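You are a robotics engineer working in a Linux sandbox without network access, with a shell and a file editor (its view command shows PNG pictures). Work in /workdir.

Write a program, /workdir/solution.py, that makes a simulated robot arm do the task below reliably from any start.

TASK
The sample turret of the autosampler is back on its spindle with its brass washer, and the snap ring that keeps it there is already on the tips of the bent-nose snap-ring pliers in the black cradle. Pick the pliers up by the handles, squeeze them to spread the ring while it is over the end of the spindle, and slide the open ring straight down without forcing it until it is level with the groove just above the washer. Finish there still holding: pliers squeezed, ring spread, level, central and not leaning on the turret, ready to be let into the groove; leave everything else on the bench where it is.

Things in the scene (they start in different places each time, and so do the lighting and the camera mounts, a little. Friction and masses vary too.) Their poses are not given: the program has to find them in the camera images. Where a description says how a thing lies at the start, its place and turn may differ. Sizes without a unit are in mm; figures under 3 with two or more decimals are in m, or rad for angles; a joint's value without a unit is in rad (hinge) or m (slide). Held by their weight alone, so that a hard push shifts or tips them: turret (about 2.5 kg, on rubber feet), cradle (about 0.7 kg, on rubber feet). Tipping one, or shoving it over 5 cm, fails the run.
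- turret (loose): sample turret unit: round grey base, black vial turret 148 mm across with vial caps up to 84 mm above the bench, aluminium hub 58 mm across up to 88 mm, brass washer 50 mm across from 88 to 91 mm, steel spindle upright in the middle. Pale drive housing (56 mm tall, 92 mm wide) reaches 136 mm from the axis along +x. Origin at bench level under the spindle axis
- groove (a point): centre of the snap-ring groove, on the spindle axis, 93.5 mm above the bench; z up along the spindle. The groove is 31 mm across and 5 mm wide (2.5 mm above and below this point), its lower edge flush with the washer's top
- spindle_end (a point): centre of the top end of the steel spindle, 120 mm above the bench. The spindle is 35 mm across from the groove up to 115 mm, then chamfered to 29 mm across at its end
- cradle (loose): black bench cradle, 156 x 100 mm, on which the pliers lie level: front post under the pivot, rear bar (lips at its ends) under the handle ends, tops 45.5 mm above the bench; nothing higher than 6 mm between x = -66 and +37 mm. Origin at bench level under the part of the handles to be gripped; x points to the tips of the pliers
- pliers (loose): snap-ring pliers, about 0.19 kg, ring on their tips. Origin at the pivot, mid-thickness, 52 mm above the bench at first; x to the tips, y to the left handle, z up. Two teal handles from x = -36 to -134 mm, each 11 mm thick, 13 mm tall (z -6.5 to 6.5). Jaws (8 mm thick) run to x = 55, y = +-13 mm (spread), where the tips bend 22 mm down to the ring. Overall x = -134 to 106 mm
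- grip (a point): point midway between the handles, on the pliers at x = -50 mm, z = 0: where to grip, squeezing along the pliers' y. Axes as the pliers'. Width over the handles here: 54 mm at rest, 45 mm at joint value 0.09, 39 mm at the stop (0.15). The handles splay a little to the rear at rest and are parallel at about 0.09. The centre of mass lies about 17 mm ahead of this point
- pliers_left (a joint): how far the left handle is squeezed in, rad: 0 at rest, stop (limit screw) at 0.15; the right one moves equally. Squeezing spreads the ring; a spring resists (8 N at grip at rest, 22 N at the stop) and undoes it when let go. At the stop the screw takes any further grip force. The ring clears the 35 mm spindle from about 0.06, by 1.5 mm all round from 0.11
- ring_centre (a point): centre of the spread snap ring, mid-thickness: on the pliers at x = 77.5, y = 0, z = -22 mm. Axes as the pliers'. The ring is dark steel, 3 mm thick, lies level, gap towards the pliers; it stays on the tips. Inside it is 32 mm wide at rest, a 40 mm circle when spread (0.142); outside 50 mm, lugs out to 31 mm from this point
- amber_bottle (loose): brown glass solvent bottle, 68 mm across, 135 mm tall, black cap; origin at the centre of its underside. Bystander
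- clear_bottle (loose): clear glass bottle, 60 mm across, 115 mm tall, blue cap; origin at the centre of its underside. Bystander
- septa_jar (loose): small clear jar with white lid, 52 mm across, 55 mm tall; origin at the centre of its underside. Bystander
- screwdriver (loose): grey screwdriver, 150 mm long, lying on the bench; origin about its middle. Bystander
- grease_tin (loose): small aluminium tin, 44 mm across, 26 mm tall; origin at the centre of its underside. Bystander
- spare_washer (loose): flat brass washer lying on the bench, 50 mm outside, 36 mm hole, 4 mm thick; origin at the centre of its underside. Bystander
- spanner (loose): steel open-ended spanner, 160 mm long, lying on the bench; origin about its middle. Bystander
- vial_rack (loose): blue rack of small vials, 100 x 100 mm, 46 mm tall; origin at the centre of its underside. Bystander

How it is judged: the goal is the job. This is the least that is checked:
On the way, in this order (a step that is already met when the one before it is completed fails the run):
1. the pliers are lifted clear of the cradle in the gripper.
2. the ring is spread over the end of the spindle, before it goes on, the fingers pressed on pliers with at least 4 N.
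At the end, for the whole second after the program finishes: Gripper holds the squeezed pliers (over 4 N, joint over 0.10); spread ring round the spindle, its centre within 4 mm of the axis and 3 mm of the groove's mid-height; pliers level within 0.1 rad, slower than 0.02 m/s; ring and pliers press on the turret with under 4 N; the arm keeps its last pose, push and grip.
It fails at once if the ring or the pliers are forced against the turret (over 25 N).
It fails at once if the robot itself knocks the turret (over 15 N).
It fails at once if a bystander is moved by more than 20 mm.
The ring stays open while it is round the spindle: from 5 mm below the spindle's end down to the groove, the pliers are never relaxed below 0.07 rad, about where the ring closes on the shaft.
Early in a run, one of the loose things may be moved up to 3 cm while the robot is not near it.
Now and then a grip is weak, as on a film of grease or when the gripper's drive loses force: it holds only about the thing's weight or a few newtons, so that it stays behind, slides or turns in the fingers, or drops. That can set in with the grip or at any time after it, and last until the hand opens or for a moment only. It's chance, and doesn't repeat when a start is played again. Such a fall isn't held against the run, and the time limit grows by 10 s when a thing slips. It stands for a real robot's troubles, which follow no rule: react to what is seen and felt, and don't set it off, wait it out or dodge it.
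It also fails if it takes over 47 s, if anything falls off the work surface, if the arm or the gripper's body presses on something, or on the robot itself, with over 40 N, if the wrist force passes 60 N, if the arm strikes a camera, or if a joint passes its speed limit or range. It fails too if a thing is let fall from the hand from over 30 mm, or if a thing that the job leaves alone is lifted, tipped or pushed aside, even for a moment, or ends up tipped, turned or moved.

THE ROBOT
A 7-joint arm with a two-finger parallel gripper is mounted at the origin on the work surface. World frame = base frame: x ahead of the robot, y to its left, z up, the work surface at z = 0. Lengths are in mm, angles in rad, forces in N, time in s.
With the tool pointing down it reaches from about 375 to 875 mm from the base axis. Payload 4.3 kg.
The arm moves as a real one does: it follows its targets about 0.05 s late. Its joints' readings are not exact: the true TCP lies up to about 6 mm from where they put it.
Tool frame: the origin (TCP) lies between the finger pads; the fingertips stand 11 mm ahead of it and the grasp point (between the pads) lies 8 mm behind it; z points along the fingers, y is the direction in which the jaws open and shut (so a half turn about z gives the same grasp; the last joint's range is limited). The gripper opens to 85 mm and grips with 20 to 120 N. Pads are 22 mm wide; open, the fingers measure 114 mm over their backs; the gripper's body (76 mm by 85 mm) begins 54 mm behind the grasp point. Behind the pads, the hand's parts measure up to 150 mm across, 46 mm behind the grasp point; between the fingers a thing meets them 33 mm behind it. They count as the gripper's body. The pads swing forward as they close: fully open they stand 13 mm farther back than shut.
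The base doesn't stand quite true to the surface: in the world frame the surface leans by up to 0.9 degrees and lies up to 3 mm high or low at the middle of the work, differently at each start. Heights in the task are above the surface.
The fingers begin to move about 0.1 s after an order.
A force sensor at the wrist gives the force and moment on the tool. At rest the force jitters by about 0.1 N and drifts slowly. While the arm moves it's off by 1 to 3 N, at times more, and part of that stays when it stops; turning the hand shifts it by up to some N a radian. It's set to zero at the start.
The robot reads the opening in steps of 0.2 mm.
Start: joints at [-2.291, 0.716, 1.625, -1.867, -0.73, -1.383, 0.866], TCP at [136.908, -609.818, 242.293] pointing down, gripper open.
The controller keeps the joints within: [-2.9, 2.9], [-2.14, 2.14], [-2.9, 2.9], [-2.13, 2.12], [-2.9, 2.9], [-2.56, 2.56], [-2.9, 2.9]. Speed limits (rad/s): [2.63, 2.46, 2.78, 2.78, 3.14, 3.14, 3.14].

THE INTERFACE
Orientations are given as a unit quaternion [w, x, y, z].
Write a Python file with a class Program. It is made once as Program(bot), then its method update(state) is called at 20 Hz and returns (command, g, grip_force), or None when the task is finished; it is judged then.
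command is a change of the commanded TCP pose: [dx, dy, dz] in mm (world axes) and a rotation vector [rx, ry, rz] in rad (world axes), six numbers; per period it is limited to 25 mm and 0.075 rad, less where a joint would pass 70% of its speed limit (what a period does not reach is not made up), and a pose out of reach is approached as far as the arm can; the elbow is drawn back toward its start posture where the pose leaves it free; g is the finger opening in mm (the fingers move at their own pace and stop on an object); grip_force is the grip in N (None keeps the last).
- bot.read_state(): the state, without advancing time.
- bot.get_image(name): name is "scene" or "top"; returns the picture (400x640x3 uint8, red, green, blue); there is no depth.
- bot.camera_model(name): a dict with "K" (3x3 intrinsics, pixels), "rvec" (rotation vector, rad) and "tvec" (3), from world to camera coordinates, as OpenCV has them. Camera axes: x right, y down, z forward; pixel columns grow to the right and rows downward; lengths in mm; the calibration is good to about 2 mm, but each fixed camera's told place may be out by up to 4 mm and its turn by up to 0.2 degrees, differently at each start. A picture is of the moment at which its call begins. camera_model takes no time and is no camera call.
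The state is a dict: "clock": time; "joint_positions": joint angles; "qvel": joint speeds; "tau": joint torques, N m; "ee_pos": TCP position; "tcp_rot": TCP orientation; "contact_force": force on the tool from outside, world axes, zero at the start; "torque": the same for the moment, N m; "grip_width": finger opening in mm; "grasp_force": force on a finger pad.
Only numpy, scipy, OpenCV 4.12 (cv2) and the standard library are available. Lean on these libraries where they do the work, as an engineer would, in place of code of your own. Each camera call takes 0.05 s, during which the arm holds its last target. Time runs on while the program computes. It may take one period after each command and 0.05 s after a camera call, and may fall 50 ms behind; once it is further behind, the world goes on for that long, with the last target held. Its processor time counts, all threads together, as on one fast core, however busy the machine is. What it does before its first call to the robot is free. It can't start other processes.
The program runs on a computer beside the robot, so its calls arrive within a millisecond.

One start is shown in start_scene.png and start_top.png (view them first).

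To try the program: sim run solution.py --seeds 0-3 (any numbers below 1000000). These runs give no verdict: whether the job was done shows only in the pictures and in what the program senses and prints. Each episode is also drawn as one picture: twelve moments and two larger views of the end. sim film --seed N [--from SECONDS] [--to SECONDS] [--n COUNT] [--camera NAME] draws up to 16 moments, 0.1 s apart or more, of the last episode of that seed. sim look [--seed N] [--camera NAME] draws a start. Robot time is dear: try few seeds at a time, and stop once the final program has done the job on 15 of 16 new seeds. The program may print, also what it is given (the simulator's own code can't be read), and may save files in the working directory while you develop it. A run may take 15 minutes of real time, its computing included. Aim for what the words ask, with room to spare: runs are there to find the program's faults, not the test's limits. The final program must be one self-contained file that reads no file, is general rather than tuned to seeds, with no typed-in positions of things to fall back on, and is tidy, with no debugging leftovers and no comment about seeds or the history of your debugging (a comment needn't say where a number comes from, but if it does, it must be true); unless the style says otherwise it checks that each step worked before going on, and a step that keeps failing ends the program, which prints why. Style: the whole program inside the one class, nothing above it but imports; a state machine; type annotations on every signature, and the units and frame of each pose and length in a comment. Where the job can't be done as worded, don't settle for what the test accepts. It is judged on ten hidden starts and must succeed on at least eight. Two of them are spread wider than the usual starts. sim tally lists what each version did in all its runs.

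View /workdir/start_scene.png

View /workdir/start_top.png

```bash
cd /workdir; ls -la; sim --help; sim run --help; sim look --help; sim film --help; nproc; python3 -c "import cv2,scipy,numpy;print(cv2.__version__,scipy.__version__,numpy.__version__)"; pip list 2>/dev/null
```

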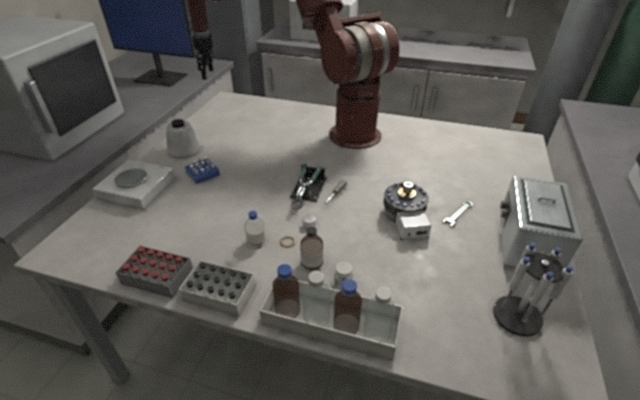

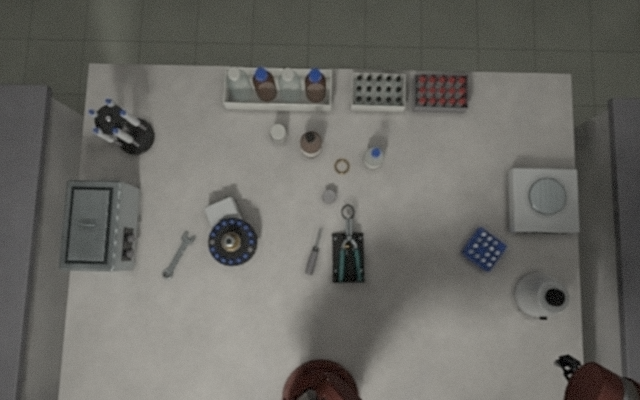

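```text
total 684
drwxr-xr-x  3 agent agent   4096 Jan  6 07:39 .
drwxr-xr-x 23 root  root    4096 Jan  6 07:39 ..
drwxr-xr-x  2 agent agent   4096 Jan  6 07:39 pics
-rw-r--r--  1 agent agent 341118 Jan  1  1970 start_scene.png
-rw-r--r--  1 agent agent 340725 Jan  1  1970 start_top.png
usage: sim [-h] {run,look,film,tally} ...

positional arguments:
  {run,look,film,tally}

options:
  -h, --help            show this help message and exit
usage: sim run [-h] [--seeds SEEDS] [--film] program

positional arguments:
  program

options:
  -h, --help     show this help message and exit
  --seeds SEEDS
  --film
usage: sim look [-h] [--seed SEED] [--camera CAMERA]

options:
  -h, --help       show this help message and exit
  --seed SEED
  --camera CAMERA
usage: sim film [-h] [--seed SEED] [--from START] [--to STOP] [--n N]
                [--camera CAMERA]

options:
  -h, --help       show this help message and exit
  --seed SEED
  --from START
  --to STOP
  --n N
  --camera CAMERA
4
4.12.0 1.16.1 2.3.5
```

```bash
cd /workdir; mkdir -p dev; cat > dev/probe.py <<'E'
import numpy as np, cv2, pickle, time, os
class Program:
    def __init__(self, bot):
        self.bot=bot
    def update(self, s):
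        b=self.bot
        d={'state':s,'cam':{n:b.camera_model(n) for n in('scene','top')}}
        d['img']={n:[b.get_image(n) for i in range(6)] for n in('scene','top')}
        print(s, d['cam'], b.read_state()['clock'], os.getcwd())
        pickle.dump(d,open('dev/p_%d.pkl'%(time.time()*1000),'wb'))
        return None
E
sim run dev/probe.py --seeds 0-3; ls dev pics; sim tally
```

```text
seed 0: ran (1.9 s)
  peaks (forces smoothed over 0.04 s; joint_speed as a share of its limit): {'wrist_N': 0.03, 'joint_speed': 0.0}
  printed:
    {'clock': 0.0, 'joint_positions': array([-2.29141174,  0.7162055 ,  1.62433598, -1.86708091, -0.72986021,
           -1.38332835,  0.86592005]), 'qvel': array([-0.00199034, -0.00079172, -0.00148063, -0.00037042,  0.0009316 ,
            0.00291337,  0.00035691]), 'tau': array([ 6.79928963e-02, -1.14157549e+02,  2.07216859e+01,  2.95765299e+01,
           -1.70927647e+00,  1.35554089e-02,  3.76630228e-03]), 'ee_pos': array([ 136.79472638, -609.63062916,  241.91639668]), 'tcp_rot': array([-3.28186491e-04,  7.80704776e-01, -6.24899917e-01, -1.97286219e-04]), 'contact_force': array([0., 0., 0.]), 'torque': array([-0.00141101, -0.00091269, -0.00212238]), 'grasp_force': 0.0, 'grip_width': 85.376} {'scene': {'K': array([[399.80212883,   0.        , 316.89825589],
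           [  0.        , 399.80212883, 204.70512462],
           [  0.        ,   0.        ,   1.        ]]), 'rvec': array([ 1.44145663,  2.00028651, -0.91723813]), 'tvec': array([ 174.95136095, -289.03355404, 1801.74400949])}, 'top': {'K': array([[478.39959709,   0.        , 319.8453228 ],
           [  0.        , 478.39959709, 197.56464704],
           [  0.        ,   0.        ,   1.        ]]), 'rvec': array([ 2.13986434, -2.15358924,  0.14142164]), 'tvec': array([  -6.19248403,  607.02465288, 1448.91920174])}} 0.6 /workdir
seed 1: ran (1.9 s)
  peaks (forces smoothed over 0.04 s; joint_speed as a share of its limit): {'wrist_N': 0.04, 'joint_speed': 0.0}
  printed:
    {'clock': 0.0, 'joint_positions': array([-2.29141148,  0.71622623,  1.62431335, -1.86709077, -0.72985774,
           -1.38329557,  0.86589456]), 'qvel': array([-1.67599759e-03, -3.81170155e-05,  2.18766730e-03,  1.74305365e-03,
            9.02333773e-04,  9.27914373e-04,  6.63658115e-04]), 'tau': array([ 1.37630844e+00, -1.15751277e+02,  2.11165269e+01,  2.92567724e+01,
           -1.65932975e+00,  3.80598237e-02,  3.74193965e-03]), 'ee_pos': array([ 136.79588402, -609.62917519,  241.89983204]), 'tcp_rot': array([-3.43088512e-04,  7.80709356e-01, -6.24894189e-01, -1.92087375e-04]), 'contact_force': array([0., 0., 0.]), 'torque': array([ 0.00209438, -0.00479185,  0.00141772]), 'grasp_force': 0.0, 'grip_width': 85.376} {'scene': {'K': array([[399.80212883,   0.        , 316.89825589],
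           [  0.        , 399.80212883, 204.70512462],
           [  0.        ,   0.        ,   1.        ]]), 'rvec': array([ 1.45408816,  1.9527915 , -0.93370011]), 'tvec': array([ 150.29407063, -287.72086102, 1785.65161231])}, 'top': {'K': array([[478.39959709,   0.        , 319.8453228 ],
           [  0.        , 478.39959709, 197.56464704],
           [  0.        ,   0.        ,   1.        ]]), 'rvec': array([ 2.13041371, -2.17396737,  0.14228477]), 'tvec': array([  15.93609631,  605.61698422, 1473.73769098])}} 0.6 /workdir
seed 2: ran (1.9 s)
  peaks (forces smoothed over 0.04 s; joint_speed as a share of its limit): {'wrist_N': 0.03, 'joint_speed': 0.0}
  printed:
    {'clock': 0.0, 'joint_positions': array([-2.2913785 ,  0.71621695,  1.62432729, -1.86708276, -0.72987039,
           -1.38328377,  0.86590306]), 'qvel': array([ 0.00109665,  0.0005835 ,  0.00119677, -0.00146842,  0.00092308,
            0.00048035,  0.00030296]), 'tau': array([-2.47704700e-01, -8.66189152e+01,  2.06249650e+01,  2.40894921e+01,
           -1.71899790e+00,  6.56117155e-03, -5.92367608e-04]), 'ee_pos': array([ 136.8243863 , -609.63494918,  241.91007355]), 'tcp_rot': array([-3.33330218e-04,  7.80719389e-01, -6.24881663e-01, -1.77743030e-04]), 'contact_force': array([0., 0., 0.]), 'torque': array([ 0.00052746,  0.00275181, -0.00149874]), 'grasp_force': 0.0, 'grip_width': 85.376} {'scene': {'K': array([[399.80212883,   0.        , 316.89825589],
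           [  0.        , 399.80212883, 204.70512462],
           [  0.        ,   0.        ,   1.        ]]), 'rvec': array([ 1.45934611,  1.99423654, -0.94240509]), 'tvec': array([ 194.98925375, -303.34774888, 1806.45209918])}, 'top': {'K': array([[478.39959709,   0.        , 319.8453228 ],
           [  0.        , 478.39959709, 197.56464704],
           [  0.        ,   0.        ,   1.        ]]), 'rvec': array([ 2.16832711, -2.13465388,  0.16723557]), 'tvec': array([ -19.19380203,  609.10281797, 1468.34463869])}} 0.6 /workdir
seed 3: ran (1.9 s)
  peaks (forces smoothed over 0.04 s; joint_speed as a share of its limit): {'wrist_N': 0.04, 'joint_speed': 0.0}
  printed:
    {'clock': 0.0, 'joint_positions': array([-2.29137742,  0.71621147,  1.6243175 , -1.86708346, -0.72983927,
           -1.38329807,  0.86590727]), 'qvel': array([ 1.28732661e-04,  1.04998178e-03, -2.64253225e-04, -4.66905742e-04,
           -4.49490279e-05, -1.55626725e-03, -1.55899697e-04]), 'tau': array([-1.60357626e+00, -1.13402220e+02,  2.03703069e+01,  2.95543610e+01,
           -1.71579811e+00, -3.83771416e-02,  4.58327305e-03]), 'ee_pos': array([ 136.82018881, -609.62251471,  241.90723873]), 'tcp_rot': array([-3.44389055e-04,  7.80714429e-01, -6.24887850e-01, -1.91261864e-04]), 'contact_force': array([0., 0., 0.]), 'torque': array([-0.0013939 , -0.00193778, -0.0029632 ]), 'grasp_force': 0.0, 'grip_width': 85.376} {'scene': {'K': array([[399.80212883,   0.        , 316.89825589],
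           [  0.        , 399.80212883, 204.70512462],
           [  0.        ,   0.        ,   1.        ]]), 'rvec': array([ 1.46766226,  1.99985193, -0.92559323]), 'tvec': array([ 190.33382724, -310.30380323, 1797.73072182])}, 'top': {'K': array([[478.39959709,   0.        , 319.8453228 ],
           [  0.        , 478.39959709, 197.56464704],
           [  0.        ,   0.        ,   1.        ]]), 'rvec': array([ 2.17171526, -2.12303376,  0.13046884]), 'tvec': array([   3.5907994 ,  586.17289307, 1473.22442538])}} 0.6 /workdir
4 run
dev:
p_1799221196083.pkl
p_1799221196539.pkl
p_1799221196566.pkl
probe.py

pics:
version 1, dev/probe.py: 4 runs, on seeds 0-3; peak wrist force 0 N, highest fall 0 mm, largest shift of a thing to be left alone 0 mm
The program as it stands hasn't run.
```

```bash
cd /workdir; cat > dev/v.py <<'E'
import pickle,glob,numpy as np,cv2
from scipy.spatial.transform import Rotation as R
fs=sorted(glob.glob('dev/p_*.pkl'))
rows=[]
for f in fs:
    d=pickle.load(open(f,'rb'))
    for n in d['cam']:
        c=d['cam'][n]; print(n,-R.from_rotvec(c['rvec']).as_matrix().T@c['tvec'], np.array(d['img'][n],float).std(0).mean())
    rows.append(np.hstack([np.mean(d['img'][n],0) for n in('scene','top')]))
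cv2.imwrite('dev/a.png',np.vstack(rows)[...,::-1].astype(np.uint8))
E
python3 dev/v.py; sim look --seed 5; ls pics
```

View /workdir/dev/a.png

```text
scene [1562.15479143  308.79917146  926.08062921] 1.8447135349678792
top [ 391.77629751    5.09866609 1540.74526097] 2.4475121116107235
scene [1544.89497168  306.04258846  938.1190278 ] 1.7799942185613453
top [ 401.59511603  -19.26932656 1518.62904788] 2.2359738409668464
scene [1557.62879119  292.59834016  884.36533303] 1.8053384389347096
top [ 405.30202701    4.49373426 1540.98628995] 2.331502560840229
picture: /workdir/pics/look_1.png
look_1.png
```

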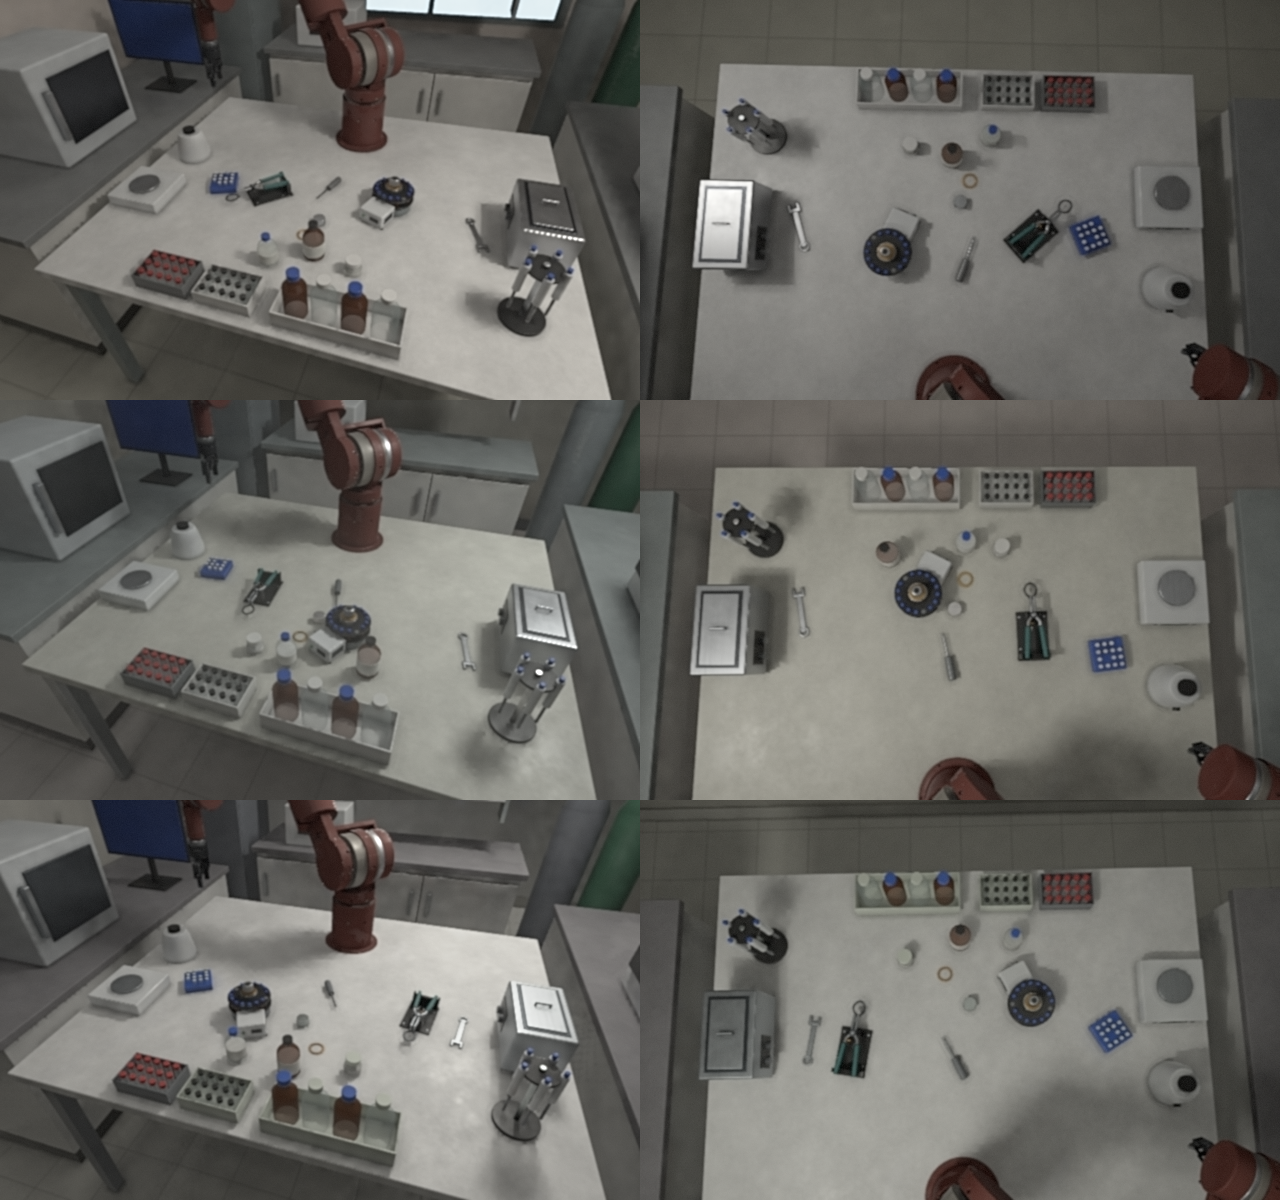

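```bash
cd /workdir; cat > dev/v2.py <<'E'
import pickle,glob,numpy as np,cv2
fs=sorted(glob.glob('dev/p_*.pkl'))
P=[[(392,198),(262,188),(250,248),(397,230)],[(345,225),(262,188),(280,188),(393,222)],[(250,203),(418,215),(390,198),(213,240)]]
rows=[]
for f,p in zip(fs,P):
    d=pickle.load(open(f,'rb'))
    r=[]
    for n,(u,v) in zip(['scene','scene','top','top'],p):
        im=np.mean(d['img'][n],0)[v-45:v+45,u-45:u+45]
        r.append(cv2.resize((255*(im/255)**.7).astype(np.float32),None,fx=5,fy=5,interpolation=cv2.INTER_CUBIC))
    rows.append(np.hstack(r))
cv2.imwrite('dev/a.png',np.clip(np.vstack(rows),0,255)[...,::-1].astype(np.uint8))
E
python3 dev/v2.py
```

View /workdir/dev/a.png

View /workdir/pics/look_1.png

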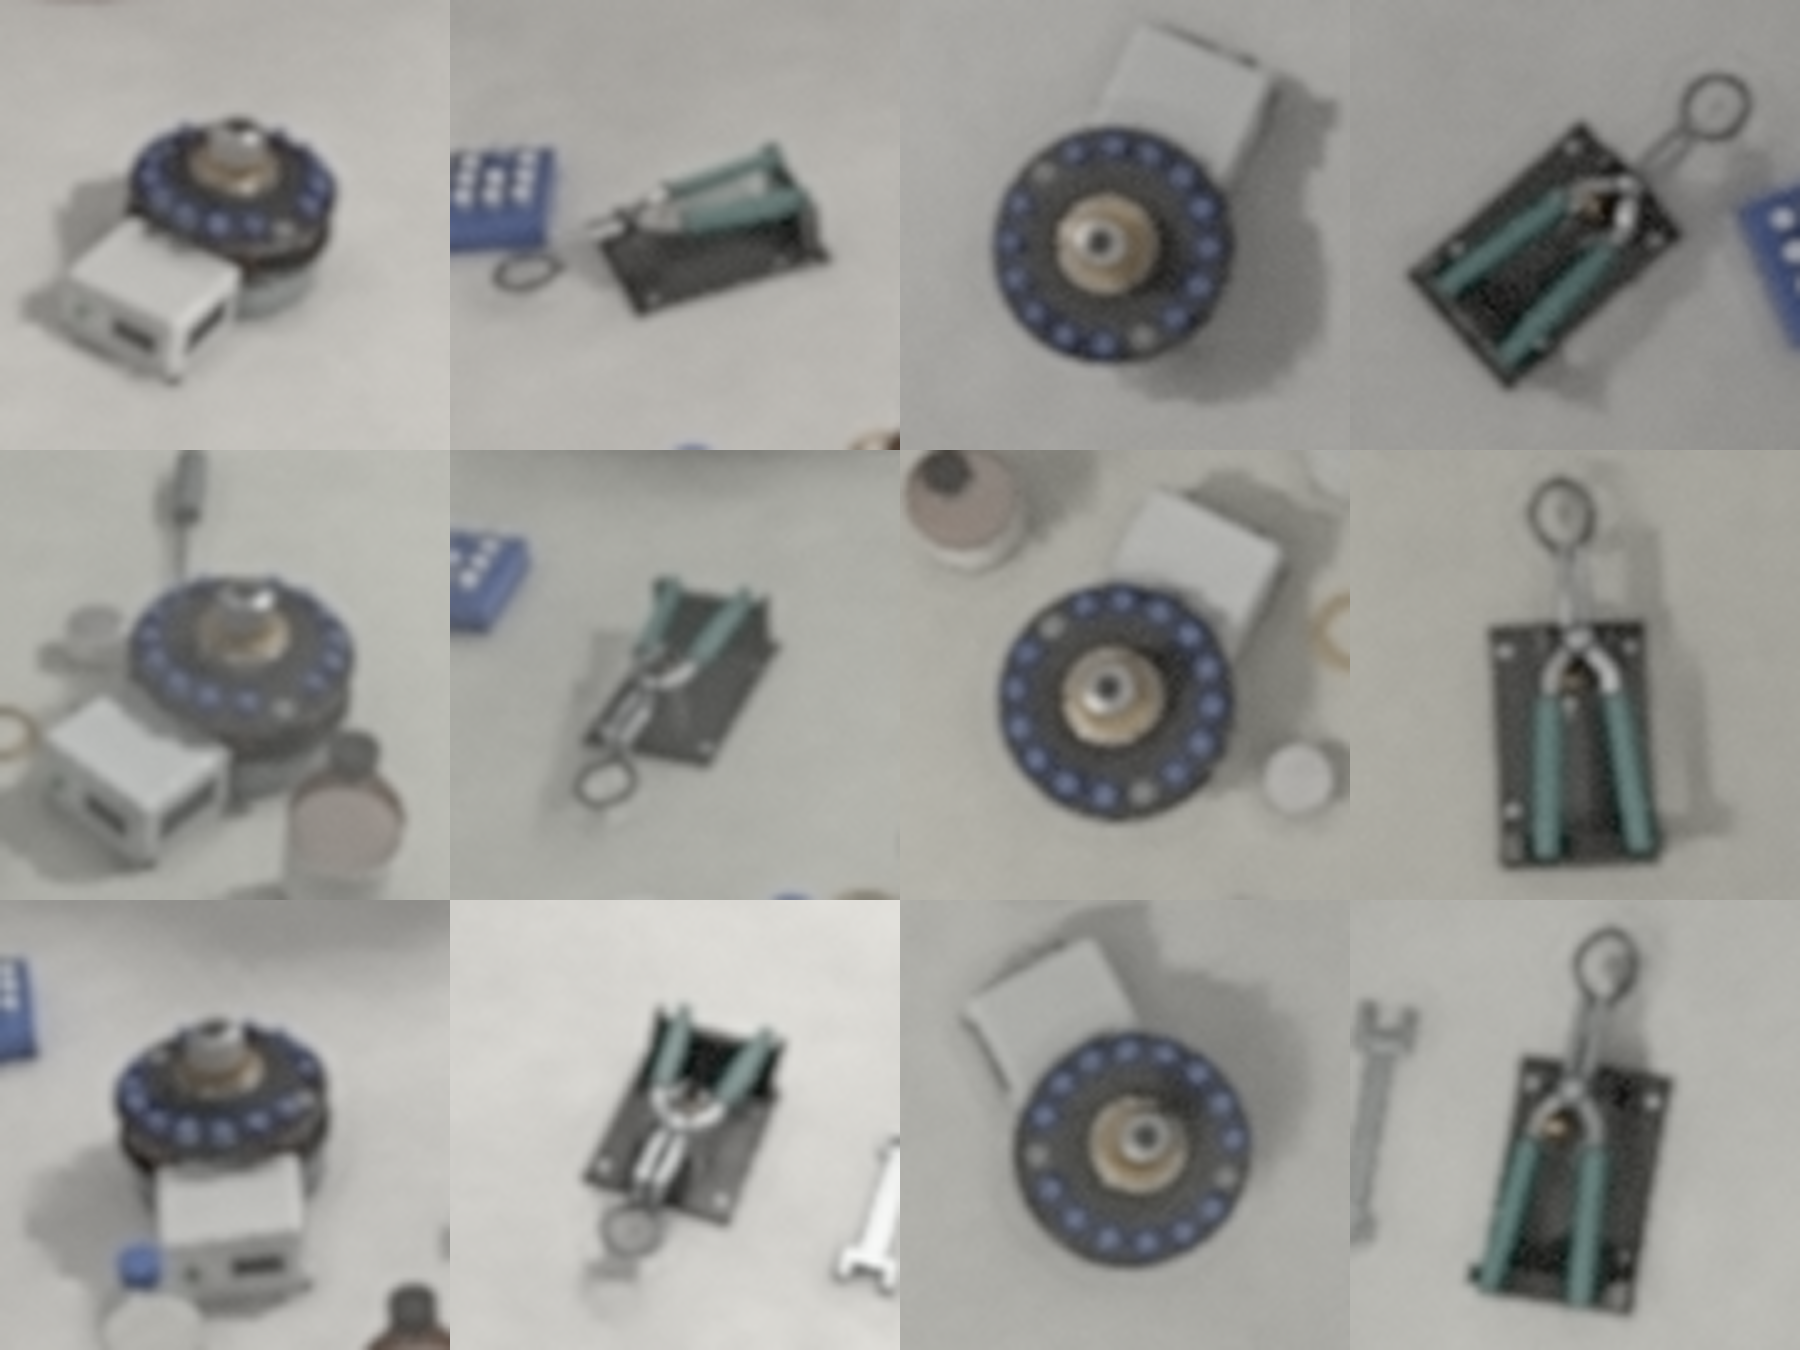

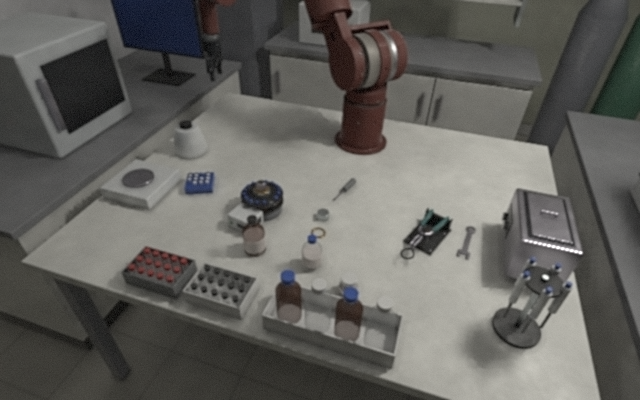

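```bash
cd /workdir; cat > dev/v3.py <<'E'
import pickle,glob,numpy as np,cv2
fs=sorted(glob.glob('dev/p_*.pkl'))
rows=[]
for f in fs[:2]:
    d=pickle.load(open(f,'rb'))
    for n in ('scene','top'):
        im=np.mean(d['img'][n][:2],0).astype(np.float32)[130:300,150:520]
        w=np.median(im.reshape(-1,3),0); im=im/w; print(w)
        r,g,b=im.transpose(2,0,1)
        teal=(g-r)-np.maximum(0,b-g); blue=b-np.maximum(r,g); brass=r-b
        print(teal.max(),blue.max(),brass.max(),teal[:20].std())
        rows.append(np.hstack([teal,blue,brass])*1000+30)
cv2.imwrite('dev/a.png',cv2.resize(np.clip(np.vstack(rows),0,255).astype(np.uint8),None,fx=1.7,fy=1.7))
E
python3 dev/v3.py
```

View /workdir/dev/a.png

```text
[153.  150.5 144.5]
0.13041493 0.3743232 0.29930794 0.045818463
[125.  123.5 120. ]
0.16762751 0.3282389 0.23883337 0.01175232
[142.5 143.5 136. ]
0.105487466 0.3561949 0.29415634 0.034089155
[138.5 137.  128.5]
0.16065148 0.38329688 0.22669238 0.019302886
```

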